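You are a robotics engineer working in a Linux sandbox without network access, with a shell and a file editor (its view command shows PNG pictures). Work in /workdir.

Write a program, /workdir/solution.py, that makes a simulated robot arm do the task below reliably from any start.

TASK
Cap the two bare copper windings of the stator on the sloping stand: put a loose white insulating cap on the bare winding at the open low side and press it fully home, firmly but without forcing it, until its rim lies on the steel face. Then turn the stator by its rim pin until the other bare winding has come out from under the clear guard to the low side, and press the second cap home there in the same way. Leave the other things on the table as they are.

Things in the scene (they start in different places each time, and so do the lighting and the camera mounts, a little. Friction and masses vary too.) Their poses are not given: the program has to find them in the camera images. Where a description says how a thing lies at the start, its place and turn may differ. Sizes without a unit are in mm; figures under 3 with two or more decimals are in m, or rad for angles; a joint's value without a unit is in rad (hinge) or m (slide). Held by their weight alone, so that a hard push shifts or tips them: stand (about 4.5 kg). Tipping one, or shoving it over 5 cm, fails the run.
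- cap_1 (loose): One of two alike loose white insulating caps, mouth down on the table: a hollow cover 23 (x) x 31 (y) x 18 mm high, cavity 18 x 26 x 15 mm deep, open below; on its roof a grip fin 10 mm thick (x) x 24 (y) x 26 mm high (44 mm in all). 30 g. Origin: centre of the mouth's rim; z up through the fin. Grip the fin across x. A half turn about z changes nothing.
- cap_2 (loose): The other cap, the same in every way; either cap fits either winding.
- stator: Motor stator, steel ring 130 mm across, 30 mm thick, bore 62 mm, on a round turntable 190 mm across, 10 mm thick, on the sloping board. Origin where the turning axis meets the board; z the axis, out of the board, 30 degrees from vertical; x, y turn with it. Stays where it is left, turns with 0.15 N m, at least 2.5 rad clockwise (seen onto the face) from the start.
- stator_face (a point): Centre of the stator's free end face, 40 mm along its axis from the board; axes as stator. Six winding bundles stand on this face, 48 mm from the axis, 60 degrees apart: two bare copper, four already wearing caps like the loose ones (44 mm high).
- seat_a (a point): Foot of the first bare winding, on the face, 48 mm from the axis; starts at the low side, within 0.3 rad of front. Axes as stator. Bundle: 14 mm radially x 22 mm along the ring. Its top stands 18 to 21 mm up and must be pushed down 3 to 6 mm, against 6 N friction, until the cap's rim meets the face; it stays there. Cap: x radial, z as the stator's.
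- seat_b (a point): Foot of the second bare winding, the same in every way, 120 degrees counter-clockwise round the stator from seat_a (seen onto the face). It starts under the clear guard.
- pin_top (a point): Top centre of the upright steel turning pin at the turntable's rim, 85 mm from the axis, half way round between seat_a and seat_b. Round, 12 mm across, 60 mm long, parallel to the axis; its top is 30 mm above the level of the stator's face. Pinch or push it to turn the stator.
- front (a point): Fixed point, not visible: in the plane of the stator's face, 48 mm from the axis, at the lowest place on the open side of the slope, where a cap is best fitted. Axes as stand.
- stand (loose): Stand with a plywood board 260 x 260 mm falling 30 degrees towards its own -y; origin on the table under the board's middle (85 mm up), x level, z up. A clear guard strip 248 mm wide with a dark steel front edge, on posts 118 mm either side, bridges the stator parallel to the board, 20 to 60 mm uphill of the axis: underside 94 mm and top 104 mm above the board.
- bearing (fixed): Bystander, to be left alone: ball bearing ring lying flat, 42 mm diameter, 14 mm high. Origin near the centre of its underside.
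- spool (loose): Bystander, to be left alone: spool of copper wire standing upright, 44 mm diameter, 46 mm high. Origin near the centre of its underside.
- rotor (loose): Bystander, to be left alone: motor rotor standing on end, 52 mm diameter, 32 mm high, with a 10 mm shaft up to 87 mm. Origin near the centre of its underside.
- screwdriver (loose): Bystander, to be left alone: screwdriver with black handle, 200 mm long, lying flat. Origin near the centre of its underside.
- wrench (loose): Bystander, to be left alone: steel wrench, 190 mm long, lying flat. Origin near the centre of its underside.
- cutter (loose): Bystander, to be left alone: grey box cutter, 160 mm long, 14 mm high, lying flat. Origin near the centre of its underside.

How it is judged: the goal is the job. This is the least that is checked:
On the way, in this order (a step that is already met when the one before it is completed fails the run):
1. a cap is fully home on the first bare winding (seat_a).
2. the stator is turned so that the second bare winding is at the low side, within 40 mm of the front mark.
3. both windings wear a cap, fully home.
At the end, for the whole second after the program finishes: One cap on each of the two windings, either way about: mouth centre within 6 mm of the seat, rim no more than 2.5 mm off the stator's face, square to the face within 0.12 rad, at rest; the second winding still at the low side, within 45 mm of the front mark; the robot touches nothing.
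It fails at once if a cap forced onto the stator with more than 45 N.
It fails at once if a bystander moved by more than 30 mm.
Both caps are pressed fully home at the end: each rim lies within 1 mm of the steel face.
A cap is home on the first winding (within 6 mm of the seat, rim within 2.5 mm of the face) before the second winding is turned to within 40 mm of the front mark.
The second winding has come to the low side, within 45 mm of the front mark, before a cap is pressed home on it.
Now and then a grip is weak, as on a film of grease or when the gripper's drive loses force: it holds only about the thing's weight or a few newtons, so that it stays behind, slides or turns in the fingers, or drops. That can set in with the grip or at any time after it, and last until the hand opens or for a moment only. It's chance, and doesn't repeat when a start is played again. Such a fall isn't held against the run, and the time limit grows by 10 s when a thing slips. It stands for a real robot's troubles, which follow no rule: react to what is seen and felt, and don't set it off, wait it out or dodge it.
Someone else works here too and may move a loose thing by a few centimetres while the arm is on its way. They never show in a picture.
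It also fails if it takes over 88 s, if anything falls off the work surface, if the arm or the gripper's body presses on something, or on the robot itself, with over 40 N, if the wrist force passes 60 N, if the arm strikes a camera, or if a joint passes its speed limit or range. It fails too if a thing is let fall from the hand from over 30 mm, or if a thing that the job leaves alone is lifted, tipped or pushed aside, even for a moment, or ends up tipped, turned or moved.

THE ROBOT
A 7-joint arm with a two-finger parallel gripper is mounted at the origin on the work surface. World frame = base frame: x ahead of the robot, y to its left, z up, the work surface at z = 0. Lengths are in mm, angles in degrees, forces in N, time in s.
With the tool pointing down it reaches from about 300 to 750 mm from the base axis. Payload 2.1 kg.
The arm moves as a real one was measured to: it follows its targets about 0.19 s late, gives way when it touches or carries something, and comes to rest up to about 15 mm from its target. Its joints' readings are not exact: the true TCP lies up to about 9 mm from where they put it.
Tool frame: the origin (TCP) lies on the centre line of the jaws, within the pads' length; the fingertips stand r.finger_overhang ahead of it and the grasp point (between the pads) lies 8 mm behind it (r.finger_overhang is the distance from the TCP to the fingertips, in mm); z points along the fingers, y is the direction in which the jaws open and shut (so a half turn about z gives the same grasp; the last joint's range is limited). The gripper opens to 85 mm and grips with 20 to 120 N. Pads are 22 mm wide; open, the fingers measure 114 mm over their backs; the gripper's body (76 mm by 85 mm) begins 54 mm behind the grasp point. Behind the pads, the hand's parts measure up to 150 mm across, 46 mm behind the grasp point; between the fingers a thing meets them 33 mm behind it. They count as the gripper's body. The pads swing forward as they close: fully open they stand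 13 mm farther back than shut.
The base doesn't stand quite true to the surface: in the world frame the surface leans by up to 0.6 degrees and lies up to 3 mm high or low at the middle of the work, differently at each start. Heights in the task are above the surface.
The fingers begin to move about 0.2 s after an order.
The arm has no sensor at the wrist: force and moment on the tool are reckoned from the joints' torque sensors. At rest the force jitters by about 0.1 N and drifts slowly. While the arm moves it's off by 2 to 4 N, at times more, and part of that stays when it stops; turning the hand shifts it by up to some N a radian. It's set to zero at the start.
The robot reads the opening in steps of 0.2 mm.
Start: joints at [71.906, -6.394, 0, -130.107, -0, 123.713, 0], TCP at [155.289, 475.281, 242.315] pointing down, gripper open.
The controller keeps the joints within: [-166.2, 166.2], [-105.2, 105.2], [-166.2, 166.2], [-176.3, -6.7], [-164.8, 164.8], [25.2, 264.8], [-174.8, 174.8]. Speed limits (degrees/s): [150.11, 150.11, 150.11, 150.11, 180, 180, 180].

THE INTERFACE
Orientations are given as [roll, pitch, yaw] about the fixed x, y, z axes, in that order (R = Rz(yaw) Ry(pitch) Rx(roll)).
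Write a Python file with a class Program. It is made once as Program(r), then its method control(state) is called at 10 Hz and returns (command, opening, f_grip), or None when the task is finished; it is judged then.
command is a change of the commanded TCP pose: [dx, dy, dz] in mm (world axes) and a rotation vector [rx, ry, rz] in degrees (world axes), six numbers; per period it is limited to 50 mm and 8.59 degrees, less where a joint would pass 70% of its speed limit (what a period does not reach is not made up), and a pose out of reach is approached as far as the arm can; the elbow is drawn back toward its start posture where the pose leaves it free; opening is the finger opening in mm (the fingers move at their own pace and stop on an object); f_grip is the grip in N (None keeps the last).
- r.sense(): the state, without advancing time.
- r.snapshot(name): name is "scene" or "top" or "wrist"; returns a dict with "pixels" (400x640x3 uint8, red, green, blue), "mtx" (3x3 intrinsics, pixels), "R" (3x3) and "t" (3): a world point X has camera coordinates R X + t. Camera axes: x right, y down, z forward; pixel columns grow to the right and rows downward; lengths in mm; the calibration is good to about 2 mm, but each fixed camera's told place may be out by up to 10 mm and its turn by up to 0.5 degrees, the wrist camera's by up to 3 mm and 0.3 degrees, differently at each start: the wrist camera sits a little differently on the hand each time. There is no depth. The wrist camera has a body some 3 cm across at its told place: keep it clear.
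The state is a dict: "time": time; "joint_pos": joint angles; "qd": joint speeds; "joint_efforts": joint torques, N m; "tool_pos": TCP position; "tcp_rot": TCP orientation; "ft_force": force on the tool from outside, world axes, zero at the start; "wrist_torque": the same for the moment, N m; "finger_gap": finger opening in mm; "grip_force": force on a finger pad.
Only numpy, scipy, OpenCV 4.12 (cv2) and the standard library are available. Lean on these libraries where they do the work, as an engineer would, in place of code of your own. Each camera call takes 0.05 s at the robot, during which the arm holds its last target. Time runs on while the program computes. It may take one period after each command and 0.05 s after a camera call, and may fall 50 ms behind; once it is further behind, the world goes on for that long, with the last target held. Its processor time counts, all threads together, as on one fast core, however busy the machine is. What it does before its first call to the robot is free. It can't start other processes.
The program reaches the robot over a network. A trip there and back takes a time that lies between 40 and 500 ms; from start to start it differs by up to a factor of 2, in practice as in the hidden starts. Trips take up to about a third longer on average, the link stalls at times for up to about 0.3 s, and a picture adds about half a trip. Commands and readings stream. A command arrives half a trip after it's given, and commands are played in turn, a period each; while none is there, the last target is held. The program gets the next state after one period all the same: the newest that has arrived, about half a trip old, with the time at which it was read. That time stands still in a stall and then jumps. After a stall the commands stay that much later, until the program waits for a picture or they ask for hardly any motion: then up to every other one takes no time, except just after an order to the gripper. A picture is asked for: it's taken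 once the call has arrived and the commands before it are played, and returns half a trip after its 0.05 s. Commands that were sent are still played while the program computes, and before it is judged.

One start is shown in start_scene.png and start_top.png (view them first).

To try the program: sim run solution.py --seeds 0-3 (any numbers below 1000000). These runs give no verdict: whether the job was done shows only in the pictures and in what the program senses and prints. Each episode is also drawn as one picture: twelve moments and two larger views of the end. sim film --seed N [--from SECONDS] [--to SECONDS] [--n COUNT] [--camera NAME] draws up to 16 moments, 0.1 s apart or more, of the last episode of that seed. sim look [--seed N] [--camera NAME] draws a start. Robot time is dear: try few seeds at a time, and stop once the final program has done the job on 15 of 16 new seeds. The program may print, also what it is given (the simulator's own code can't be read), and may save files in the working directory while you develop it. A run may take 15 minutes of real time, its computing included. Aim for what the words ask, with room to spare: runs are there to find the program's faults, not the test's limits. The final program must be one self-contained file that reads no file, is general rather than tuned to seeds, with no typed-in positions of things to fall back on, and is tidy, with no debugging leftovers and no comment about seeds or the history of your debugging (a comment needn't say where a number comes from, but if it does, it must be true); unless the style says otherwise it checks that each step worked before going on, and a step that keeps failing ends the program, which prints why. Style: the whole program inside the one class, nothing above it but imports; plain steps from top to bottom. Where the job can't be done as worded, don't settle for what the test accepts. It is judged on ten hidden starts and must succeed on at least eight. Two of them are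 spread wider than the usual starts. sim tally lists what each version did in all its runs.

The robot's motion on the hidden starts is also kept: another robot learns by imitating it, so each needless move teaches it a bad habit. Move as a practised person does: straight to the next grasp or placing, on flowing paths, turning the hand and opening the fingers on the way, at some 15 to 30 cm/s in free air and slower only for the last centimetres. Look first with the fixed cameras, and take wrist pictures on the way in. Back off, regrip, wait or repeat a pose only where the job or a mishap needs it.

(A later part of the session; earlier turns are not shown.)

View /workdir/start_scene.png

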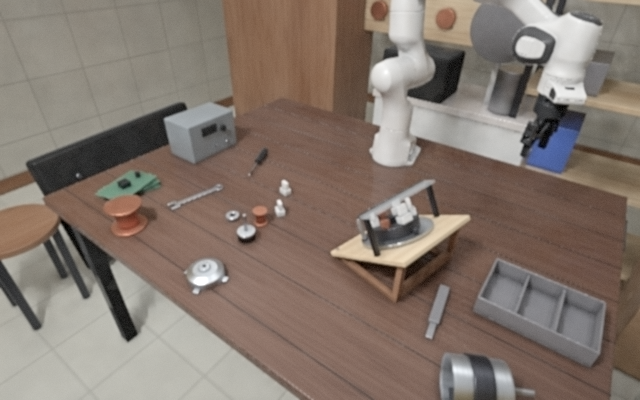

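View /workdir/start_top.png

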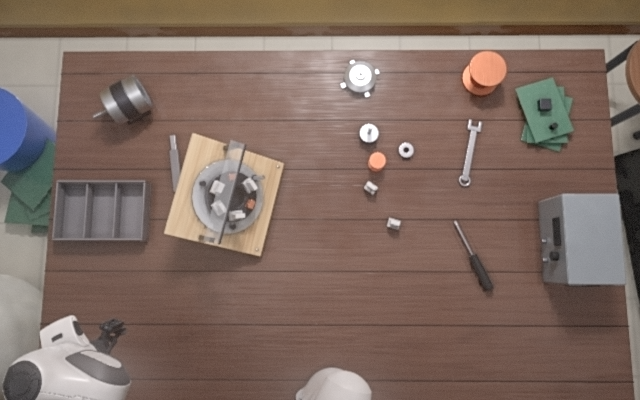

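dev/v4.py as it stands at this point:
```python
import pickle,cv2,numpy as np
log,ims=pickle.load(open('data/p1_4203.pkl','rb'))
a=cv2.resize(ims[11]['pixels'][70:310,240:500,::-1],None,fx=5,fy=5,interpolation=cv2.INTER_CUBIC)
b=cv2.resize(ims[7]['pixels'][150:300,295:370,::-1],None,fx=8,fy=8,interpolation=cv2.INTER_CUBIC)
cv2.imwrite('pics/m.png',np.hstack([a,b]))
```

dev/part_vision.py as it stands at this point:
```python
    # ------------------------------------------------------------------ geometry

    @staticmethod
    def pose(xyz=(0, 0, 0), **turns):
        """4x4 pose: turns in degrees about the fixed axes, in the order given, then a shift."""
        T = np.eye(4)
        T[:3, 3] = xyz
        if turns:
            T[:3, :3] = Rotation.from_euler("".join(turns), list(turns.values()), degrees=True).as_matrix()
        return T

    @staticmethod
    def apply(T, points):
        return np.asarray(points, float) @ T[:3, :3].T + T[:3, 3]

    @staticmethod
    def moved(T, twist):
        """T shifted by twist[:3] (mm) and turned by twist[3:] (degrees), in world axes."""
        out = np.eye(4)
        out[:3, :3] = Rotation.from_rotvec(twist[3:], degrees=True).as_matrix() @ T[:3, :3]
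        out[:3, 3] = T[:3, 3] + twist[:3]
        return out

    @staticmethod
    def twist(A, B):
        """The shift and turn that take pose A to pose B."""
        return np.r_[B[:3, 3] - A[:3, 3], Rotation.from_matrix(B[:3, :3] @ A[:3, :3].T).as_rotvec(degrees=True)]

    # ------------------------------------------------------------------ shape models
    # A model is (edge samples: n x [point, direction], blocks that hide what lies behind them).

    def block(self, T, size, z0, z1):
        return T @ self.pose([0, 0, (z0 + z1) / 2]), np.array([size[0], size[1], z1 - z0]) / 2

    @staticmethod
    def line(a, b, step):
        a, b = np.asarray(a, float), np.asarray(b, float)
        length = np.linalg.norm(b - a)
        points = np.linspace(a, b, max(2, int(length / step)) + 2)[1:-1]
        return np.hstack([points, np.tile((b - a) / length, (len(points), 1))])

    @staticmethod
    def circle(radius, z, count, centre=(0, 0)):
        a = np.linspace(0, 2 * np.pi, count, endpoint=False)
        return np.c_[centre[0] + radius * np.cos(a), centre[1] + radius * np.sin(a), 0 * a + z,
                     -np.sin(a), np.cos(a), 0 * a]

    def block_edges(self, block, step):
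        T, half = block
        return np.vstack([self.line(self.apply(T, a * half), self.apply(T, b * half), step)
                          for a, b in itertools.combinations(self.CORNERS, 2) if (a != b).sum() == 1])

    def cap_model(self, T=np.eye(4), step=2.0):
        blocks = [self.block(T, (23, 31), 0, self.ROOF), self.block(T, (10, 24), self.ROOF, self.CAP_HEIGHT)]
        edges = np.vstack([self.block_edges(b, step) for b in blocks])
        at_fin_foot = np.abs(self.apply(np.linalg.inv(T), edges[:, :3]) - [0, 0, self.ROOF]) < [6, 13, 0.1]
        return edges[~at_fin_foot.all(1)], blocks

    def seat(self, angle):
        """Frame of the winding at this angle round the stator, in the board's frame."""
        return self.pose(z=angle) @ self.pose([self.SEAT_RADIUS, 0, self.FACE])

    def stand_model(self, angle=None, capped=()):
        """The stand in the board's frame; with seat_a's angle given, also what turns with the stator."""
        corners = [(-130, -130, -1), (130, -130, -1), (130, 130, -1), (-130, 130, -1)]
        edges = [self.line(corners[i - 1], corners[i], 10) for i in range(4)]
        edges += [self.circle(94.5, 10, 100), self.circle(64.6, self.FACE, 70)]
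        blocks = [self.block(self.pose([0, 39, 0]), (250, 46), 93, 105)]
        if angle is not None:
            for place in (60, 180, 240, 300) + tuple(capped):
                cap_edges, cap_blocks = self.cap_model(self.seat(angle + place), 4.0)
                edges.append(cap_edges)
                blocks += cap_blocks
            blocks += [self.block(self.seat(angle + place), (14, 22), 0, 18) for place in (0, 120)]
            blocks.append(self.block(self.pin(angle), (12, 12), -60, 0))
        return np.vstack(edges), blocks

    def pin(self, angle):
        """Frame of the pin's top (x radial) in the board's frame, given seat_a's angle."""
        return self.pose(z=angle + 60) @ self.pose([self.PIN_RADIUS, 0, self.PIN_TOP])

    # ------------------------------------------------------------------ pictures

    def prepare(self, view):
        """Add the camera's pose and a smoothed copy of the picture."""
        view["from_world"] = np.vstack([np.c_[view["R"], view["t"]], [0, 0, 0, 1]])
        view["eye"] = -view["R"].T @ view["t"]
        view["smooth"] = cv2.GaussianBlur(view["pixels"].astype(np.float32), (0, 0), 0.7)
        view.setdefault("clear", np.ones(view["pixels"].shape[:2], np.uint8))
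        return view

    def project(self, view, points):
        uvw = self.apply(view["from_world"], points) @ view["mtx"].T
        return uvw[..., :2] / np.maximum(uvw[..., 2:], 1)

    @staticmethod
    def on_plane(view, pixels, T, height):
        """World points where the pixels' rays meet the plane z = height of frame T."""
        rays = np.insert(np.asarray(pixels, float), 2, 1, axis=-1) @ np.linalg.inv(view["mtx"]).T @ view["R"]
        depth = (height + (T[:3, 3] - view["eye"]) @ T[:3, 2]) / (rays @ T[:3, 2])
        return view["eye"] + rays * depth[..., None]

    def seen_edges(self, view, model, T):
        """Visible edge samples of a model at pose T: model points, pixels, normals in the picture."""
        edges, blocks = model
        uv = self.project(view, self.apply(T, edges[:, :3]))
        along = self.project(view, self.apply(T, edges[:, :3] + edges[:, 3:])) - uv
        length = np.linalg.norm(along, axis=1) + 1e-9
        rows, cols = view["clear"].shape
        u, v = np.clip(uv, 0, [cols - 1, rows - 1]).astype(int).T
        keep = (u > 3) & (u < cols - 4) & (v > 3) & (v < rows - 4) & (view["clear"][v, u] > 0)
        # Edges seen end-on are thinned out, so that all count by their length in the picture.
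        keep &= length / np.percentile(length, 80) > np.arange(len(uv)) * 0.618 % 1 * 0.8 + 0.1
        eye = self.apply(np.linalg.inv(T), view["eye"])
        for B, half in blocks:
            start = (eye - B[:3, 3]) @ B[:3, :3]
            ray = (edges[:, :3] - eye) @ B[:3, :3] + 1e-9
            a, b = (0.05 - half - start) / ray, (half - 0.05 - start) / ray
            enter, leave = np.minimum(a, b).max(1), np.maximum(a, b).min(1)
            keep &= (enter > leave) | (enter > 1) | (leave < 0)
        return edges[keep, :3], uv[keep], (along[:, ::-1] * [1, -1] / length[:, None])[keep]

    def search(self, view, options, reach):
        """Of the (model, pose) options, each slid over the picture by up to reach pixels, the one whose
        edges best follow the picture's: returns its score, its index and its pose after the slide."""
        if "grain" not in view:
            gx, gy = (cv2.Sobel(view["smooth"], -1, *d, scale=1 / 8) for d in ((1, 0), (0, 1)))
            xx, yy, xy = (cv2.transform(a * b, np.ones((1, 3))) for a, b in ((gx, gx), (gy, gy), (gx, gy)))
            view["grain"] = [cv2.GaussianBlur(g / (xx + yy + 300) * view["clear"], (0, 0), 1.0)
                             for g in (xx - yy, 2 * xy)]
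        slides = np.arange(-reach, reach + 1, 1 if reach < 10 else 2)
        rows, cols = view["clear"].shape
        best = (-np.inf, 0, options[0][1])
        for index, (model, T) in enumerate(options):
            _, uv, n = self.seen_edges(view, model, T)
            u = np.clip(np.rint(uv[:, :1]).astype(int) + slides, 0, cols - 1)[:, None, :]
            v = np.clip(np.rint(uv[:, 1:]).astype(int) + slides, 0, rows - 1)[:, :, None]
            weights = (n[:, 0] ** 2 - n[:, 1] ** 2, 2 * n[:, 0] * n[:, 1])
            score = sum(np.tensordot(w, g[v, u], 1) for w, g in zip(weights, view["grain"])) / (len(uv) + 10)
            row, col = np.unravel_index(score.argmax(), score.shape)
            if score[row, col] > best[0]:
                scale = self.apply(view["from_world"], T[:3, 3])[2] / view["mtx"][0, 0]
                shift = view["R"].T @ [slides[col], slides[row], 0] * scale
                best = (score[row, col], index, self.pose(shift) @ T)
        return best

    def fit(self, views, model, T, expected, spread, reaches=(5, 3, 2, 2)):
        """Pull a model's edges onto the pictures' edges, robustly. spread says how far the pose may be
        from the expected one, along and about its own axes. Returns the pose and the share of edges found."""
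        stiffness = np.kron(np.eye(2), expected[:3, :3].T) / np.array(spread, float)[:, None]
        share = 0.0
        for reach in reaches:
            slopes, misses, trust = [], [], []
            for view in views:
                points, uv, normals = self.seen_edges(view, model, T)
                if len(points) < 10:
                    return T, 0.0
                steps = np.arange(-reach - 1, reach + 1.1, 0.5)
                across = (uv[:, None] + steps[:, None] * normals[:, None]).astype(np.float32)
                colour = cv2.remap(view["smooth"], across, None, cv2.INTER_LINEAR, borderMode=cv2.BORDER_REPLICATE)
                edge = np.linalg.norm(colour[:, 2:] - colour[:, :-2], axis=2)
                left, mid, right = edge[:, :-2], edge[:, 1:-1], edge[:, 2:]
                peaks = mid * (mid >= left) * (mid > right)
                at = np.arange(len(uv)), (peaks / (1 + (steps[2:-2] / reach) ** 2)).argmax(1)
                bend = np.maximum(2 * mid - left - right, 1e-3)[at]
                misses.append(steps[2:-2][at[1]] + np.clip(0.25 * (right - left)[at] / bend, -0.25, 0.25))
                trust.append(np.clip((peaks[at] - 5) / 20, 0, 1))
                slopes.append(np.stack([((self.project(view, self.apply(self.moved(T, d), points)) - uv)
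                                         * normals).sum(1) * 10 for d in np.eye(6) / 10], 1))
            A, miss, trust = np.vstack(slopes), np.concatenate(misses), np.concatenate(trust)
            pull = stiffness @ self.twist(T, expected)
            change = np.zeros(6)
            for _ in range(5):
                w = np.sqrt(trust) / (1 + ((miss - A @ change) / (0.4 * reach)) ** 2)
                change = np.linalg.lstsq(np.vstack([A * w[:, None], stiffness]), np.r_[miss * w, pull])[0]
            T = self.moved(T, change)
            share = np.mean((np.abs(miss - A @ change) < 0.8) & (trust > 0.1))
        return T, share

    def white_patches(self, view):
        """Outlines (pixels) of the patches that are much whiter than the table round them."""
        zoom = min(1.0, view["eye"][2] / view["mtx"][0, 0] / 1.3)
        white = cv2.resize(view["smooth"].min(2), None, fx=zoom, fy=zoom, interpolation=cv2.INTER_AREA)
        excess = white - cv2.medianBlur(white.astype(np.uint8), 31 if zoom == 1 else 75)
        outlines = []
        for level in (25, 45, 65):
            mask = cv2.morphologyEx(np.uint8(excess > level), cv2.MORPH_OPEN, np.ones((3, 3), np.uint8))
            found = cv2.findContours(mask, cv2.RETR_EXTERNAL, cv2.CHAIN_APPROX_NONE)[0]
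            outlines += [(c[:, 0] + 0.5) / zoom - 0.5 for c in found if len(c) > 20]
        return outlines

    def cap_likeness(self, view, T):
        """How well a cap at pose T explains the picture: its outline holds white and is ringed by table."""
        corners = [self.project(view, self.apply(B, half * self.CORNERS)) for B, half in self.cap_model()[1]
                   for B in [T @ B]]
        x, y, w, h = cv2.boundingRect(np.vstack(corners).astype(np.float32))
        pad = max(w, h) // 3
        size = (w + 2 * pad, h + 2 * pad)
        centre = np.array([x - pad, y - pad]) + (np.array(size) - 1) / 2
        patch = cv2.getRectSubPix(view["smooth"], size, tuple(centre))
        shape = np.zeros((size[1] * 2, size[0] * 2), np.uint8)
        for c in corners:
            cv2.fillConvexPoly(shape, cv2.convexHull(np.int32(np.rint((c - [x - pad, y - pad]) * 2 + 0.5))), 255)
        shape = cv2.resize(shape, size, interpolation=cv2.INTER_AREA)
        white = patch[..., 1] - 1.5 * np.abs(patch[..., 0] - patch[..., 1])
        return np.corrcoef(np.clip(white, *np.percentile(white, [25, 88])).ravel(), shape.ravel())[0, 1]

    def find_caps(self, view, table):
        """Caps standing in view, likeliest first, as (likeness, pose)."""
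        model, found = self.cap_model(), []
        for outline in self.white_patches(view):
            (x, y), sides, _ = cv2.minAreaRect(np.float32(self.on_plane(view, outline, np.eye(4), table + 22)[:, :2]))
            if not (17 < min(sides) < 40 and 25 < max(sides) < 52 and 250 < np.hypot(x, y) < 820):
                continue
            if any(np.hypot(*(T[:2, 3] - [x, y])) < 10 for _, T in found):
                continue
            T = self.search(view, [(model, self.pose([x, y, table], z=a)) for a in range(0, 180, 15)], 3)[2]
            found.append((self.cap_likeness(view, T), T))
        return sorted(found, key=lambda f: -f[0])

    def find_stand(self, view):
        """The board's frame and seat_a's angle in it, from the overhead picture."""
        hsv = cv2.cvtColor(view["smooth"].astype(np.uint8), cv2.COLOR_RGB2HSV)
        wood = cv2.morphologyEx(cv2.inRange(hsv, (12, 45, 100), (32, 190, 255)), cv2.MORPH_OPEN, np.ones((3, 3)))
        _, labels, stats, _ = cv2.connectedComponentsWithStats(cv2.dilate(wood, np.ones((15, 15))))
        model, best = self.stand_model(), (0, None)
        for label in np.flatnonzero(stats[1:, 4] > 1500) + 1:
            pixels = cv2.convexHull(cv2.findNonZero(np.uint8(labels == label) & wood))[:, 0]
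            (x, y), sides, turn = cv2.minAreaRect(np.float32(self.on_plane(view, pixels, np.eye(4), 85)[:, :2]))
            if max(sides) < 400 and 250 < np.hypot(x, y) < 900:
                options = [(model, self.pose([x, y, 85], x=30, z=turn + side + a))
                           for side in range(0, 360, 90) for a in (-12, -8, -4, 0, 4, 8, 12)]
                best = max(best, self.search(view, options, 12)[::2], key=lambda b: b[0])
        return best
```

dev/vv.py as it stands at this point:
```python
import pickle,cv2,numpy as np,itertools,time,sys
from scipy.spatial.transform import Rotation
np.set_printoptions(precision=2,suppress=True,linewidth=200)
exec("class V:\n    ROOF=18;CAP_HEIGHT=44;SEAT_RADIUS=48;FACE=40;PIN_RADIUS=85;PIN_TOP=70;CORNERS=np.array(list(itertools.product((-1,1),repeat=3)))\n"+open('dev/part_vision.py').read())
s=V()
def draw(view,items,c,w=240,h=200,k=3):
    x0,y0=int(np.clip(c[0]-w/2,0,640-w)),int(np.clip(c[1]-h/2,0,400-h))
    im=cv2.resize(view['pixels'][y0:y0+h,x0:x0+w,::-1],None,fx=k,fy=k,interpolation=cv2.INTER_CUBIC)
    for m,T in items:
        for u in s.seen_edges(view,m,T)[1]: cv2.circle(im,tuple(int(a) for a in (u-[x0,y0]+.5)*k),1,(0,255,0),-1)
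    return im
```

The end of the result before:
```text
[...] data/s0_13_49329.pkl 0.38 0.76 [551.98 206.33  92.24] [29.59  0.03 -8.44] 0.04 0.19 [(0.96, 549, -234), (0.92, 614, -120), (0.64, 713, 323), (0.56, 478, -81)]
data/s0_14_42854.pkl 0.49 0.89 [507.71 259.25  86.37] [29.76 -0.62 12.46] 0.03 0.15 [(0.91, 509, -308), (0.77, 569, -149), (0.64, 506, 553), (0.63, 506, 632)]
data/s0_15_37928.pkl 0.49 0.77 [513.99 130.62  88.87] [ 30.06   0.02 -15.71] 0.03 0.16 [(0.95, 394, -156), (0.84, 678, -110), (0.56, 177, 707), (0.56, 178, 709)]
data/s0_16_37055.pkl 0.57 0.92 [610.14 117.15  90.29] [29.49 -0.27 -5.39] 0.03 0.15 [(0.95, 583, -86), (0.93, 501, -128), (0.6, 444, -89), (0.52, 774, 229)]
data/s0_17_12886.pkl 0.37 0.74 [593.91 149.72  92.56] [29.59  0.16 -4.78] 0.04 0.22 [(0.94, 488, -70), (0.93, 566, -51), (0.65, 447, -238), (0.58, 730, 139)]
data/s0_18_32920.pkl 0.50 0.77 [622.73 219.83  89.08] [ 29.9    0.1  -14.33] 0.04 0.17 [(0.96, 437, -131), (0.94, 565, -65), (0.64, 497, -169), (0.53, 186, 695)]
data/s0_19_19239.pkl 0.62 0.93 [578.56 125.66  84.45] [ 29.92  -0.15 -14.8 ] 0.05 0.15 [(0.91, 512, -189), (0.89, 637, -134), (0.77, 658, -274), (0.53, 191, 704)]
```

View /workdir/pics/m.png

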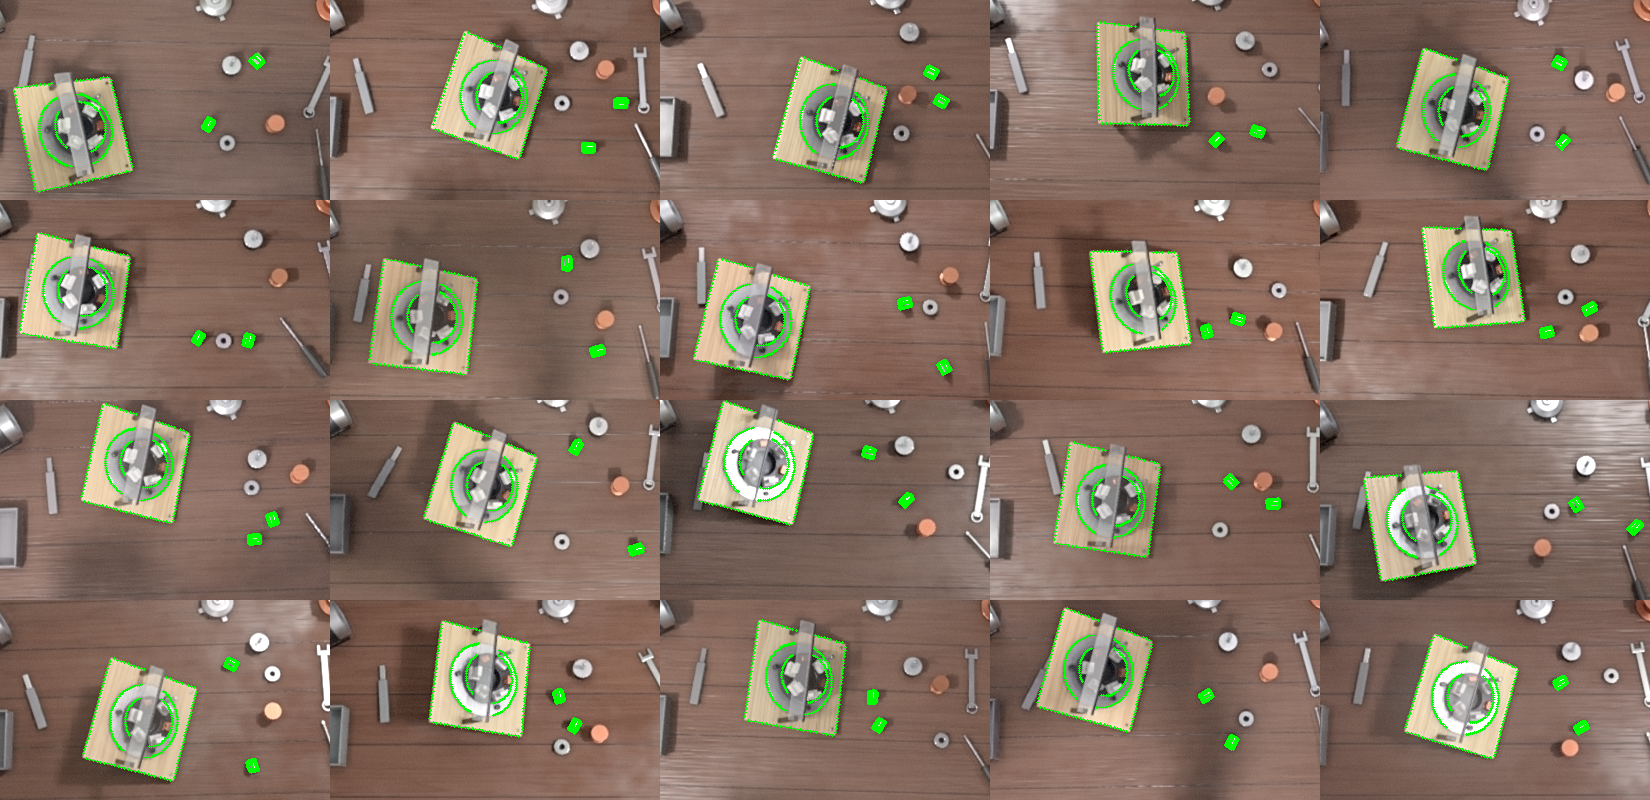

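```bash
cd /workdir; cat > dev/tv2.py <<'E'
exec(open('dev/vv.py').read())
import glob
out=[]
for f in sorted(glob.glob('data/s0_*'),key=lambda f:int(f.split('_')[1])):
    d=pickle.load(open(f,'rb'));v=s.prepare(d['wrist']);st=d['st']
    T=s.pose(st['tool_pos'],**dict(zip('xyz',st['tcp_rot'])))
    g=85.2/2;th=6.5
    E=[]
    for sg in (-1,1):
        a=np.array([-11,sg*g,-2]);
        E+=[s.line(a,[11,sg*g,-2],1),s.line(a,a+[0,sg*th,0],.7),s.line([11,sg*g,-2],[11,sg*g,-22],2),s.line(a+[0,sg*th,0],a+[0,sg*th,-14],2)]
    m=(np.vstack(E),[])
    sc,_,A=s.search(v,[(m,T)],9)
    A,sh=s.fit([v],m,A,T,[3,3,3,.05,.05,.3],(3,2,2))
    print(f,'%.2f %.2f'%(sc,sh),(np.linalg.inv(T)@A)[:3,3])
    out.append(draw(v,[(m,A)],(320,280),260,80,3))
cv2.imwrite('pics/m.png',np.vstack([np.hstack(out[i:i+2]) for i in range(0,12,2)]))
E
OMP_NUM_THREADS=1 python3 dev/tv2.py
```

View /workdir/pics/m.png

```text
data/s0_0_9220.pkl 0.40 0.63 [ 3.09  1.62 -2.56]
data/s0_1_16678.pkl 0.35 0.68 [ 3.59 -1.36 -2.78]
data/s0_2_49831.pkl 0.47 0.71 [ 4.2  -0.72 -1.53]
data/s0_3_4203.pkl 0.35 0.48 [3.93 1.3  1.5 ]
data/s0_4_29674.pkl 0.31 0.66 [ 1.33 -0.42  0.28]
data/s0_5_15921.pkl 0.41 0.65 [-0.23 -1.28 -0.44]
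data/s0_6_98460.pkl 0.24 0.38 [ 2.79 -1.97 -2.27]
data/s0_7_23007.pkl 0.35 0.49 [ 2.77  1.17 -0.91]
data/s0_8_9037.pkl 0.38 0.63 [ 2.59  0.59 -2.74]
data/s0_9_28881.pkl 0.31 0.63 [ 1.98 -1.69 -2.58]
data/s0_10_69954.pkl 0.54 0.63 [ 3.46  1.51 -0.77]
data/s0_11_41970.pkl 0.35 0.62 [ 4.28 -1.34 -1.02]
data/s0_12_34131.pkl 0.26 0.44 [2.87 2.15 2.59]
data/s0_13_49329.pkl 0.36 0.58 [ 3.13 -1.02 -0.82]
data/s0_14_42854.pkl 0.32 0.47 [ 3.85 -0.53 -0.91]
data/s0_15_37928.pkl 0.24 0.39 [ 1.28  3.4  -0.9 ]
data/s0_16_37055.pkl 0.28 0.63 [ 3.53  0.09 -3.6 ]
data/s0_17_12886.pkl 0.37 0.62 [ 2.46 -1.65  1.01]
data/s0_18_32920.pkl 0.25 0.47 [ 4.46 -2.06 -0.78]
data/s0_19_19239.pkl 0.27 0.60 [ 2.6   1.05 -2.1 ]
```

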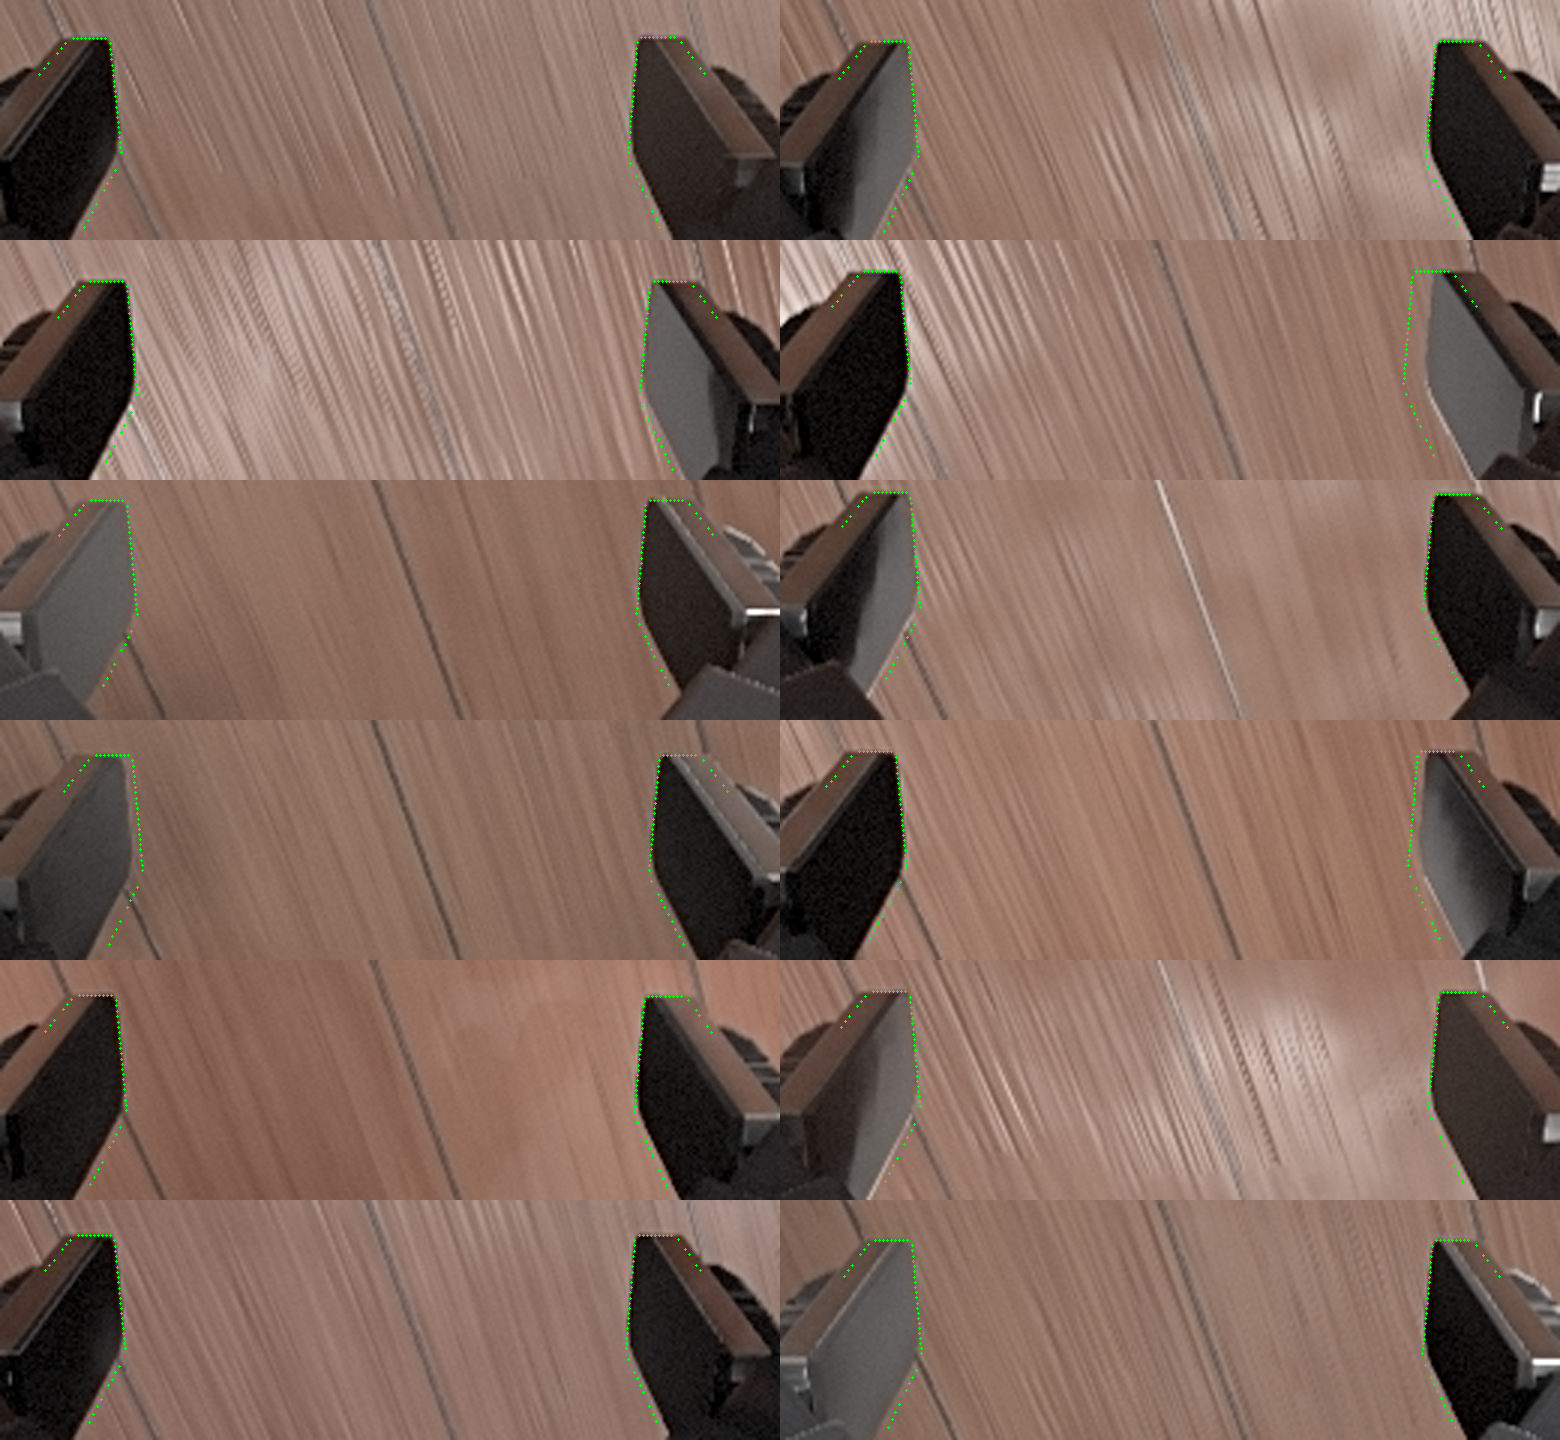

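```bash
cd /workdir; cat > dev/part_head.py <<'E'
import itertools

import cv2
import numpy as np
from scipy.interpolate import BSpline
from scipy.spatial.transform import Rotation


class Program:
    """Caps the two bare windings of the stator. Lengths in mm, angles in degrees, poses as 4x4 matrices.

    The steps are generators that yield one command per period; job() is the whole task.
    The board's frame has its origin on the stator's axis, x level, y uphill and z out of the board.
    """

    # The parts.
    ROOF, CAP_HEIGHT, FIN = 18.0, 44.0, 10.0
    FACE, SEAT_RADIUS, PIN_RADIUS, PIN_TOP = 40.0, 48.0, 85.0, 70.0
    FRONT = -90.0
    CORNERS = np.array(list(itertools.product((-1, 1), repeat=3)))

    # The work.
    PERIOD = 0.1
    SPEED, ACCELERATION = 280.0, 600.0
    MM_PER_DEGREE = 3.8         # what a degree of hand turn counts for on a path
    OPENING = 26.0
    CAP_GRIP, PIN_GRIP = 50.0, 25.0
    TIP_HEIGHT = 22.5           # fingertips above the rim of a held cap: just clear of its roof
    PRESS = 18.0
    TRIES = 4

    # The arm: link table (a, d, alpha), and servo stiffness and joint friction as fitted to logged moves.
    LINKS = ((0, 333, 0), (0, 0, -90), (0, 316, 90), (82.5, 0, 90), (-82.5, 384, -90), (0, 0, 90), (88, 0, 90))
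    JOINT_STIFFNESS = np.array([156, 35, 145, 20, 51, 45, 3.3])
    TOOL_STIFFNESS = np.array([216, 216, 216, 7.4, 7.4, 7.4])
    FRICTION = np.array([1.36, 0.75, 0.77, 0.56, 1.07, 1.42, 0.12])

    def __init__(self, r):
        cv2.setNumThreads(1)
        self.r = r
        self.steps = self.job()
        self.opening, self.grip = 85.0, self.CAP_GRIP

    def control(self, state):
        self.state = state
        self.tool = self.pose(state["tool_pos"], **dict(zip("xyz", state["tcp_rot"])))
        try:
            return next(self.steps), self.opening, self.grip
        except StopIteration:
            return None
        except RuntimeError as reason:
            print("Stopped:", reason)
            return None

E
cat > dev/part_job.py <<'E'
    # ------------------------------------------------------------------ the task

    def job(self):
        self.start_tracking()
        self.survey()
        yield from self.cap_winding(0)
        yield from self.bring_to_front(120)
        yield from self.cap_winding(120)
        print("Both caps are home.")

    def survey(self):
        """Find the stand, the stator's turn and the loose caps from above; calibrate the wrist camera."""
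        top = self.prepare(self.r.snapshot("top"))
        self.calibrate_wrist()
        self.board = self.find_stand(top)
        self.capped = []
        options = self.FRONT + np.arange(-24.0, 25, 4)
        self.angle = options[self.search(top, [(self.stand_model(a), self.board) for a in options], 1)[1]]
        self.table = 0.0
        self.loose = [T for _, T in self.find_caps(top)[:2]]
        self.loose.sort(key=lambda T: np.linalg.norm(T[:3, 3] - self.board[:3, 3]))

    def cap_winding(self, place):
        """Fetch a cap and press it home on the winding this many degrees round from seat_a."""
        for _ in range(self.TRIES):
            if not (yield from self.pick_cap()):
                continue
            if (yield from self.fit_cap(place)):
                self.capped.append(place)
                return
        raise RuntimeError("no cap could be brought home on the winding")

    def pick_cap(self):
        cap = self.loose.pop(0)
        self.opening, self.grip = self.OPENING, self.CAP_GRIP
        up = np.array([0, 0, 1.0])
        yield from self.travel(self.pose(100 * up) @ self.grasp_on(cap), end_speed=110)
        for height, end_speed in ((42, 60), (0, 0)):
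            cap = self.locate_cap(self.wrist_view(), cap)
            if cap is None:
                raise RuntimeError("cap not seen")
            yield from self.glide([self.pose(height * up) @ self.grasp_on(cap)], 130 if height else 70, end_speed)
        yield from self.settle(2.0)
        self.table = cap[2, 3]
        if not (yield from self.close_on(self.FIN)):
            raise RuntimeError("cap missed")
        held = np.linalg.inv(self.tool) @ cap
        self.held = self.pose([held[0, 3], 0, held[2, 3]]) @ self.pose(z=90) @ self.pose(x=180)
        return True

    def grasp_on(self, cap):
        """Tool pose that grips a standing cap's fin, the way round nearer to the one needed at the stator."""
        yaw = np.degrees(np.arctan2(cap[1, 1], cap[0, 1]))
        level = np.degrees(np.arctan2(self.board[1, 0], self.board[0, 0]))
        yaw = level + (yaw - level + 90) % 180 - 90
        return self.pose(cap[:3, 3] + [0, 0, self.TIP_HEIGHT + self.r.finger_overhang], x=180, z=yaw)

    def over_seat(self, place, height):
        """Tool pose that holds the cap square over a winding, its rim this far off the face."""
        return self.board @ self.seat(self.angle + place) @ self.pose([0, 0, height]) @ np.linalg.inv(self.held)

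    def fit_cap(self, place):
        yield from self.travel(self.over_seat(place, 72), end_speed=90, rise=110)
        for height, end_speed in ((42, 35), (26, 20)):
            view = self.wrist_view()
            self.locate_held(view)
            self.locate_stator(view)
            yield from self.glide([self.over_seat(place, height)], 70 if height > 30 else 30, end_speed)
        yield from self.insert(place)
        self.opening = self.OPENING
        yield from self.wait_for(lambda: self.state["finger_gap"] > self.FIN + 4)
        self.in_contact = False
        yield from self.glide([self.aim @ self.pose([0, 0, -45])], 150, 100)
        view = self.wrist_view()
        self.locate_stator(view)
        print("home?", self.cap_offset(view, place))
        return True

    def insert(self, place):
        seat = self.board @ self.seat(self.angle + place)
        axis = seat[:3, 2]
        def rim():
            return self.apply(np.linalg.inv(seat) @ self.tool, self.held[:3, 3])
        for _ in range(15):
            if np.abs(rim()[:2]).max() < 1.0:
                break
            yield self.track(self.aim)
        unloaded = self.state["ft_force"] @ axis
        def force():
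            return self.state["ft_force"] @ axis - unloaded
        for height in np.arange(23.0, 0, -3):
            self.in_contact = height < 12
            yield self.track(self.over_seat(place, height))
            print("%.1f" % self.state["time"], height, rim().round(1), "%.1f" % force())
        push = 0.0
        for _ in range(30):
            if force() > self.PRESS:
                break
            push += 2.5 if push < self.PRESS else 1.0
            yield self.track(self.aim, -push * axis)
            print("%.1f" % self.state["time"], push, rim().round(1), "%.1f" % force())
        for share in (1, 1, 0.7, 0.4, 0.15):
            yield self.track(self.aim, -share * push * axis)
            print("%.1f" % self.state["time"], share, rim().round(1), "%.1f" % force())

    def bring_to_front(self, place):
        """Turn the stator by its pin until this winding is at the low side."""
        self.grip = self.PIN_GRIP
        def on_pin(height):
            pin = self.pin(self.angle)[:3, 3]
            return self.board @ self.pose(pin + [0, 0, height], x=180, y=-10, z=125) @ self.pose([-1, 0, 4])
        yield from self.glide([self.aim @ self.pose([0, 0, -15]), on_pin(70), on_pin(42)], self.SPEED, 50)
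        self.locate_stator(self.wrist_view())
        yield from self.glide([on_pin(20), on_pin(0)], 60)
        yield from self.settle(2.0)
        if not (yield from self.close_on(12)):
            raise RuntimeError("pin missed")
        turn = self.FRONT - place - self.angle
        on_board = np.linalg.inv(self.board) @ self.aim
        self.in_contact = True
        yield from self.follow([self.board @ self.pose(z=a) @ on_board for a in np.linspace(0, turn, 60)], 240)
        yield from self.settle(2.0, 3)
        self.angle += turn
        self.opening = self.OPENING
        yield from self.wait_for(lambda: self.state["finger_gap"] > 16)
        self.in_contact = False
        yield from self.glide([self.pose(45 * self.board[:3, 2]) @ self.aim], 150, 120)
        self.locate_stator(self.wrist_view())

    def close_on(self, width):
        self.opening = 0.0
        yield from self.wait_for(lambda: self.state["grip_force"] > 10 or self.state["finger_gap"] < width - 3)
        return abs(self.state["finger_gap"] - width) < 3

    # ------------------------------------------------------------------ motion

    def start_tracking(self):
        self.aim = self.sent = self.expected = self.tool
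        self.on_the_way = [self.tool] * 2
        self.trim, self.drag = np.zeros(6), np.zeros(7)
        self.velocity, self.pace = np.zeros(3), 0.0
        self.previous = self.state
        self.in_contact = False

    def jacobian(self):
        """In metres and radians, at the present joint angles."""
        T, columns = np.eye(4), []
        for (a, d, alpha), q in zip(self.LINKS, self.state["joint_pos"]):
            T = T @ self.pose([a, 0, 0], x=alpha) @ self.pose([0, 0, d], z=q)
            columns.append(np.r_[np.cross(T[:3, 2], self.tool[:3, 3] - T[:3, 3]) / 1000, T[:3, 2]])
        return np.array(columns).T

    def track(self, aim, force=(0, 0, 0)):
        """The command for one period that takes the tool to aim and has it exert this force.

        The arm is soft and its joints stick. So the command leads the aim by what their friction and the
        force will cost, and by a trim learnt from where the tool is against where its lag should put it.
        """
        step = self.twist(self.aim, aim)
        self.aim, self.velocity = aim, step[:3] / self.PERIOD
        self.pace = np.linalg.norm(np.r_[step[:3], step[3:] * self.MM_PER_DEGREE]) / self.PERIOD
        for _ in range(round((self.state["time"] - self.previous["time"]) / self.PERIOD)):
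            self.expected = self.moved(self.expected, 0.43 * self.twist(self.expected, self.on_the_way[0]))
            self.on_the_way = self.on_the_way[1:] or self.on_the_way
        if not self.in_contact:
            error = self.twist(self.tool, self.expected) - self.trim
            # Along the path, an error is mostly just one of timing.
            error[:3] -= self.velocity * (self.velocity @ error[:3]) / (self.velocity @ self.velocity + 15 ** 2)
            self.trim = self.trim + 0.3 * np.clip(1.2 - self.pace / 120, 0, 1) * error
            self.trim *= 1 - 0.1 * np.clip(self.pace / 100 - 1.4, 0, 1)
        trimmed = self.moved(aim, self.trim)
        units = np.repeat([1000, np.degrees(1)], 3)
        J = self.jacobian()
        inverse = np.linalg.pinv(J)
        elbow_swing = (np.eye(7) - inverse @ J) @ (self.state["joint_pos"] - self.previous["joint_pos"])
        joint_step = np.degrees(inverse @ (self.twist(self.on_the_way[-1], trimmed) / units)) + elbow_swing
        self.drag = np.clip(self.drag + np.clip(joint_step / self.QPRE, -0.7, 0.7), -1, 1)
        self.on_the_way, self.previous = self.on_the_way[-3:] + [trimmed], self.state
        stiffness = J.T @ np.diag(self.TOOL_STIFFNESS) @ J + np.diag(self.JOINT_STIFFNESS)
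        lead = J @ np.linalg.solve(stiffness, self.FF * self.FRICTION * self.drag + J[:3].T @ force) * units
        command = self.twist(self.sent, self.moved(trimmed, lead))
        command[3:] /= max(1, np.linalg.norm(command[3:]) / 8.5)
        self.sent = self.moved(self.sent, command)
        return command

    QPRE, FF = 0.1, 0.9

    def follow(self, path, speed, end_speed=0.0):
        """Run along closely spaced poses, speeding up from the present pace and slowing down to end_speed."""
        steps = np.array([self.twist(a, b) for a, b in zip(path, path[1:])])
        lengths = np.linalg.norm(steps * np.repeat([1, self.MM_PER_DEGREE], 3), axis=1) + 1e-6
        along = np.cumsum(lengths) - lengths / 2
        room = np.minimum(self.pace ** 2 + 2 * self.ACCELERATION * along,
                          end_speed ** 2 + 1.4 * self.ACCELERATION * (lengths.sum() - along))
        times = np.r_[0, np.cumsum(lengths / np.minimum(max(speed, self.pace), np.sqrt(room)))]
        for t in np.linspace(0, times[-1], max(1, round(times[-1] / self.PERIOD)) + 1)[1:]:
            at = np.interp(t, times, np.arange(len(path)))
            i = min(int(at), len(steps) - 1)
            yield self.track(self.moved(path[i], (at - i) * steps[i]))

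    def curve(self, poses):
        """A smooth path from the present aim to the last pose, drawn toward the places of the others."""
        points = [T[:3, 3] for T in [self.aim] + poses]
        degree = min(2, len(points) - 1)
        knots = np.r_[[0] * degree, np.linspace(0, 1, len(points) - degree + 1), [1] * degree]
        u = np.linspace(0, 1, 50)
        turn = self.twist(self.aim, poses[-1])[3:]
        return [self.moved(self.aim, np.r_[p - points[0], turn * s])
                for p, s in zip(BSpline(knots, points, degree)(u), u * u * (3 - 2 * u))]

    def glide(self, poses, speed, end_speed=0.0):
        yield from self.follow(self.curve(poses), speed, end_speed)

    def travel(self, goal, end_speed, rise=0.0):
        """Go through free air: out along the fingers, over whatever is in the way, and in along the fingers."""
        leave = self.aim @ self.pose([0, 0, -max(rise, 0.2 * self.pace)])
        arrive = goal @ self.pose([0, 0, -35])
        for lift in range(0, 200, 20):
            path = self.curve([self.pose([0, 0, lift]) @ leave, self.pose([0, 0, lift]) @ arrive, goal])
            if self.clears_stand(path[6:-4]):
                break
        yield from self.follow(path, self.SPEED, end_speed)

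    def clears_stand(self, path):
        """Whether fingers, held cap and wrist camera keep their distance from the stator and the guard."""
        hand = [[0, 0, 25], [0, 50, -45], [0, -50, -45], [-70, 0, -125]]
        points = np.vstack([self.apply(np.linalg.inv(self.board) @ T, hand) for T in path])
        over_stator = np.hypot(np.maximum(np.hypot(*points[:, :2].T) - 91, 0), np.maximum(points[:, 2] - 80, 0))
        over_guard = np.linalg.norm(np.maximum(np.abs(points - [0, 40, 52]) - [124, 20, 52], 0), axis=1)
        over_board = np.linalg.norm(np.maximum(np.abs(points) - [130, 130, 0], 0), axis=1)
        return min(over_stator.min(), over_guard.min(), over_board.min()) > 25

    def wait_for(self, done, periods=15):
        for _ in range(periods):
            if done():
                return
            yield self.track(self.aim)

    def settle(self, tolerance, periods=12):
        yield from self.wait_for(lambda: np.linalg.norm(self.twist(self.tool, self.aim)[:3]) < tolerance, periods)

    # ------------------------------------------------------------------ looking with the wrist camera

    def calibrate_wrist(self):
        """Measure how the wrist camera sits on the hand from where it shows the tips of the open fingers."""
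        view = self.prepare(self.r.snapshot("wrist"))
        self.camera_on_tool = view["from_world"] @ self.tool
        tip, edges = self.r.finger_overhang - 13, []
        for side in (-1, 1):
            corner = np.array([-10.3, side * 42.6, tip])
            edges += [self.line(corner, corner + [20.6, 0, 0], 1), self.line(corner, corner + [0, side * 6, 0], 0.6)]
        model = np.vstack(edges), []
        T = self.search(view, [(model, self.tool @ self.pose([0, 0, z])) for z in range(-6, 7, 2)], 9)[2]
        T, share = self.fit(view, model, T, self.tool, [3, 3, 2, 0.02, 0.02, 0.2], (3, 2, 2))
        self.camera_shift = self.apply(np.linalg.inv(self.tool), T[:3, 3]) * (share > 0.4)
        print("calib", self.camera_shift.round(1), round(share, 2))

    def wrist_view(self):
        """A wrist picture with the camera's measured place, the tool's pose at that moment and the hand masked."""
        view = self.r.snapshot("wrist")
        view["tool"] = np.linalg.inv(np.vstack([np.c_[view["R"], view["t"]], [0, 0, 0, 1]])) @ self.camera_on_tool
        view["t"] = view["t"] + self.camera_on_tool[:3, :3] @ self.camera_shift
        self.prepare(view)
        half = self.state["finger_gap"] / 2
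        outline = [(-25, 150, -100), (-16, half + 30, -40), (-12, half + 9, 12)]
        outline += [(x, -y, z) for x, y, z in outline[::-1]]
        pixels = self.project(view, self.apply(view["tool"], outline))
        cv2.fillPoly(view["clear"], [np.int32(np.vstack([pixels, pixels[[-1, 0]] + [0, 400]]))], 0)
        return view

    def locate_cap(self, view, near):
        found = [(likeness, T) for likeness, T in self.find_caps(view, near) if likeness > 0.6]
        if not found:
            return None
        T, share = self.fit(view, self.cap_model(), found[0][1], found[0][1], [30, 30, 10, 0.5, 0.5, 20])
        print("cap", round(found[0][0], 2), round(share, 2), self.twist(near, T).round(1))
        return T

    def locate_held(self, view):
        expected = view["tool"] @ self.held
        T, share = self.fit(view, self.cap_model(step=1.0), expected, expected, [0.5, 2, 1, 1, 0.2, 0.3], (4, 3, 2))
        self.held = np.linalg.inv(view["tool"]) @ T
        print("held", round(share, 2), self.held[:3, 3].round(1), self.twist(np.eye(4), np.linalg.inv(expected) @ T).round(1))
        corners = self.project(view, self.apply(T, self.CORNERS * [13, 17, 10] + [0, 0, 9]))
        cv2.fillConvexPoly(view["clear"], cv2.convexHull(np.int32(corners)), 0)

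    def locate_stator(self, view):
        before, was = self.board, self.angle
        board = self.search(view, [(self.stand_model(), self.board)], 30)[2]
        board, _ = self.fit(view, self.stand_model(), board, self.board, [30, 30, 10, 0.5, 0.5, 3], (6, 3))
        options = self.angle + np.arange(-12.0, 13, 3)
        angle = options[self.search(view, [(self.stand_model(a, self.capped), board) for a in options], 1)[1]]
        edges, blocks = self.stand_model(angle, self.capped)
        turning = edges[np.abs(edges[:, :2]).max(1) < 100], blocks
        stator, share = self.fit(view, turning, board, board, [3, 3, 3, 0.1, 0.1, 10], (4, 2, 2))
        extra = self.twist(np.eye(4), np.linalg.inv(board) @ stator)[5]
        self.board, self.angle = stator @ self.pose(z=-extra), angle + extra
        print("stator %.1f" % self.state["time"], round(share, 2), self.twist(before, self.board).round(1), round(self.angle, 1), round(self.angle - was, 1))

    def cap_offset(self, view, place):
        seat = self.board @ self.seat(self.angle + place)
        T, share = self.fit(view, self.cap_model(), seat, seat, [3, 3, 5, 0.5, 0.5, 5])
        return self.twist(np.eye(4), np.linalg.inv(seat) @ T).round(1), round(share, 2)

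E
python3 - <<'E'
s=open('dev/part_vision.py').read()
a=s.index("    def fit(");b=s.index("    def white_patches")
s=s[:a]+'''    def fit(self, view, model, T, expected, spread, reaches=(5, 3, 2, 2)):
        """Pull a model's edges onto the picture's, looking less far each round. spread says how far the pose
        may lie from the expected one, along and about its own axes. Returns the pose and the share of edges met."""
        stiffness = np.kron(np.eye(2), expected[:3, :3].T) / np.array(spread, float)[:, None]
        for reach in reaches:
            points, uv, normals = self.seen_edges(view, model, T)
            if len(points) < 10:
                return T, 0.0
            steps = np.arange(-reach - 1, reach + 1.1, 0.5)
            across = np.float32(uv[:, None] + steps[:, None] * normals[:, None])
            colour = cv2.remap(view["smooth"], across, None, cv2.INTER_LINEAR, borderMode=cv2.BORDER_REPLICATE)
            edge = np.linalg.norm(colour[:, 2:] - colour[:, :-2], axis=2)
            left, mid, right, steps = edge[:, :-2], edge[:, 1:-1], edge[:, 2:], steps[2:-2]
            peaks = mid * (mid >= left) * (mid > right)
            at = np.arange(len(uv)), (peaks / (1 + (steps / reach) ** 2)).argmax(1)
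            bend = np.maximum(2 * mid - left - right, 1e-3)
            miss = steps[at[1]] + np.clip(0.25 * (right - left) / bend, -0.25, 0.25)[at]
            trust = np.clip((peaks[at] - 5) / 20, 0, 1)
            slopes = np.stack([((self.project(view, self.apply(self.moved(T, d), points)) - uv) * normals).sum(1) * 10
                               for d in np.eye(6) / 10], 1)
            pull, change = stiffness @ self.twist(T, expected), np.zeros(6)
            for _ in range(5):
                w = np.sqrt(trust) / (1 + ((miss - slopes @ change) / (0.4 * reach)) ** 2)
                change = np.linalg.lstsq(np.vstack([slopes * w[:, None], stiffness]), np.r_[miss * w, pull])[0]
            T = self.moved(T, change)
        return T, np.mean((np.abs(miss - slopes @ change) < 0.8) & (trust > 0.1))

'''+s[b:]
s=s.replace("def find_caps(self, view, table):","def find_caps(self, view, near=None):").replace("table + 22","self.table + 22").replace("[x, y, table]","[x, y, self.table]")
s=s.replace("""            if any(np.hypot(*(T[:2, 3]""","""            if near is not None and np.hypot(*(near[:2, 3] - [x, y])) > 70:
                continue
            if np.abs(self.apply(np.linalg.inv(self.board), [x, y, 85])[:2]).max() < 100:
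                continue
            if any(np.hypot(*(T[:2, 3]""")
s=s.replace("""key=lambda b: b[0])
        return best
""","""key=lambda b: b[0])
        if best[0] < 0.2:
            raise RuntimeError("the stand is not to be seen from above")
        level = best[1].copy()
        level[2, 3] = 85
        return self.fit(view, model, best[1], level, [30, 30, 0.5, 0.1, 0.1, 10], (3, 2, 2))[0]
""").replace("The board's frame and seat_a's angle in it, from","The board's frame, from")
open('dev/part_vision.py','w').write(s)
E
cat > dev/wrap.py <<'E'


import pickle
class Rec:
    def __init__(s,r): s.r=r; s.ims=[]; s.finger_overhang=r.finger_overhang; s.t=0
    def snapshot(s,n):
        im=s.r.snapshot(n); s.ims.append(dict(im,name=n,time=s.t,gap=s.gap)); return im
    def sense(s): return s.r.sense()
Base=Program
class Program(Base):
    def __init__(s,r):
        super().__init__(Rec(r)); s.log=[]; s.notes=[]
    def control(s,st):
        s.r.t=st['time']; s.r.gap=st['finger_gap']; n=len(s.r.ims)
        c=super().control(st)
        for im in s.r.ims[n:]:
            im['know']={k:getattr(s,k,None) for k in('board','angle','held','camera_shift','camera_on_tool','table')}; im['know']['capped']=list(getattr(s,'capped',[]))
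        if c is None or st['time']>87:
            tag=int(s.r.ims[0]['t'][0]*1000)%100000; print('tag',tag)
            pickle.dump((s.log,s.r.ims),open('/workdir/data/r_%d.pkl'%tag,'wb')); return None
        s.log.append((st,s.sent[:3,3].copy(),s.sent[:3,:3].copy(),s.opening,s.aim.copy(),s.in_contact))
        return c
E
cat > dev/build.sh <<'E'
cd /workdir; cat dev/part_head.py dev/part_job.py dev/part_vision.py > solution.py; cat solution.py dev/wrap.py > dev/run.py
E
sh dev/build.sh; sim run dev/run.py --seeds 3
```

```text
seed 3: ran (31.52 s, 0.28 s of it while the program computed)
  peaks (forces smoothed over 0.04 s; joint_speed as a share of its limit): {'wrist_N': 26.93, 'joint_speed': 0.41}; upsets: ['cap_1 was moved 25 mm at 2.6 s']
  printed:
    calib [ 0.9 -0.5 -3.6] 0.93
    cap 0.92 0.87 [-12.1  22.9  -2.8  -0.1  -0.1  -2. ]
    cap 0.89 0.92 [ 0.2  1.1 -1.6 -0.2 -0.2  0.4]
    held 0.87 [ 0.3  0.  33.8] [ 0.  -0.6 -0.1  0.9 -0.   0. ]
    stator 8.1 0.91 [ 0.1 -3.2 -8.4 -0.6 -1.3 -0.3] -104.7 1.3
    held 0.99 [ 0.4  0.  33.7] [-0.   0.   0.1  0.2 -0.  -0. ]
    stator 8.6 0.85 [ 0.   0.6  0.1 -0.3 -0.3 -0.2] -104.4 0.3
    10.1 23.0 [ 0.2  0.7 27.1] 0.0
    10.2 20.0 [ 0.5  0.5 26. ] 0.5
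    10.3 17.0 [ 0.7  0.  23.8] 0.1
    10.4 14.0 [ 0.8 -0.5 20.8] -0.3
    10.5 11.0 [ 0.8 -0.9 17.4] 0.4
    10.6 8.0 [ 0.8 -1.1 14. ] 0.3
    10.7 5.0 [ 0.8 -1.1 10.8] 0.0
    10.8 2.0 [ 0.9 -1.1  7.8] 0.7
    10.9 2.5 [ 0.9 -1.1  5.2] 5.7
    11.0 5.0 [ 0.8 -1.1  4.8] 5.5
    11.1 7.5 [ 0.8 -1.2  4.4] 6.6
    11.2 10.0 [ 0.8 -1.3  2. ] 7.6
    11.3 12.5 [ 0.8 -1.2  0.3] 11.9
    11.4 15.0 [ 0.8 -1.3  0.2] 16.6
    11.5 17.5 [ 0.7 -1.3  0. ] 20.2
    11.6 1 [ 0.7 -1.4 -0.1] 24.0
    11.7 1 [ 0.7 -1.4 -0.1] 24.6
    11.8 0.7 [ 0.7 -1.4 -0.1] 24.6
    11.9 0.4 [ 0.7 -1.4  0. ] 18.9
    12.0 0.15 [ 0.7 -1.2  0.3] 12.8
    stator 12.7 0.85 [ 0.   1.1  0.4 -0.1  0.   0. ] -104.0 0.4
    home? (array([ 2.2, -0.4,  0. ,  0. ,  0. , -0.3]), np.float64(0.83))
    stator 15.0 0.72 [ 1.3 -0.4 -2.7  0.1 -0.2 -0.2] -104.5 -0.5
    stator 19.6 0.95 [-2.   1.   2.8 -0.1  0.4 -0.3] -222.0 -12.0
    cap 0.88 0.89 [-0.3 -3.3 -2.4 -0.  -0.  -6.2]
    cap 0.81 0.84 [-0.2  1.4 -0.3  0.   0.1 -0. ]
    held 0.89 [ 1.4  0.1 33.3] [ 0.1  0.6  0.  -0.3 -0.   0.1]
    stator 25.9 0.84 [ 0.9 -2.3 -0.5  0.1 -0.3  0.4] -207.5 14.4
    held 0.97 [ 1.4  0.1 33.4] [-0.   0.  -0.2 -0.  -0.   0. ]
    stator 26.7 0.8 [-0.2  0.9  0.  -0.1 -0.   0.1] -207.2 0.3
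    27.4 23.0 [-0.5  0.2 25.2] -1.3
    27.5 20.0 [-0.6 -0.5 22.3] -1.4
    27.6 17.0 [ 0.4 -0.6 20.6] -1.4
    27.7 14.0 [ 1.4 -0.8 18.7] -0.3
    27.8 11.0 [ 1.3 -0.8 16.3] -0.4
    27.9 8.0 [ 0.5 -0.4 13.1] 0.5
    28.0 5.0 [-0.6 -0.1  9.6] 0.2
    28.1 2.0 [-1.1  0.   6.5] 3.9
    28.2 2.5 [-0.8  0.3  6.3] 2.6
    28.3 5.0 [-0.5  0.4  6.2] 5.2
    28.4 7.5 [-0.1  0.   5.2] 5.4
    28.5 10.0 [ 0.9 -1.1  2.1] 7.7
    28.6 12.5 [ 1.1 -0.9  1.8] 14.2
    28.7 15.0 [ 1.1 -1.   1.7] 17.7
    28.8 17.5 [ 1.1 -1.1  1.5] 21.9
    28.9 1 [ 1.1 -1.2  1.4] 25.6
    29.0 1 [ 1.  -1.2  1.4] 26.0
    29.1 0.7 [ 1.  -1.2  1.4] 26.0
    29.2 0.4 [ 1.1 -1.1  1.5] 21.7
    29.3 0.15 [ 1.1 -0.9  1.8] 14.4
    stator 30.0 0.69 [0.1 0.6 0.3 0.  0.  0.1] -207.2 -0.0
    home? (array([ 2. , -0.1,  1.2, -0. ,  0.1,  0.1]), np.float64(0.87))
    Both caps are home.
    tag 4203
seed 3 drawn, picture: /workdir/pics/film_22_3.png
1 run
```

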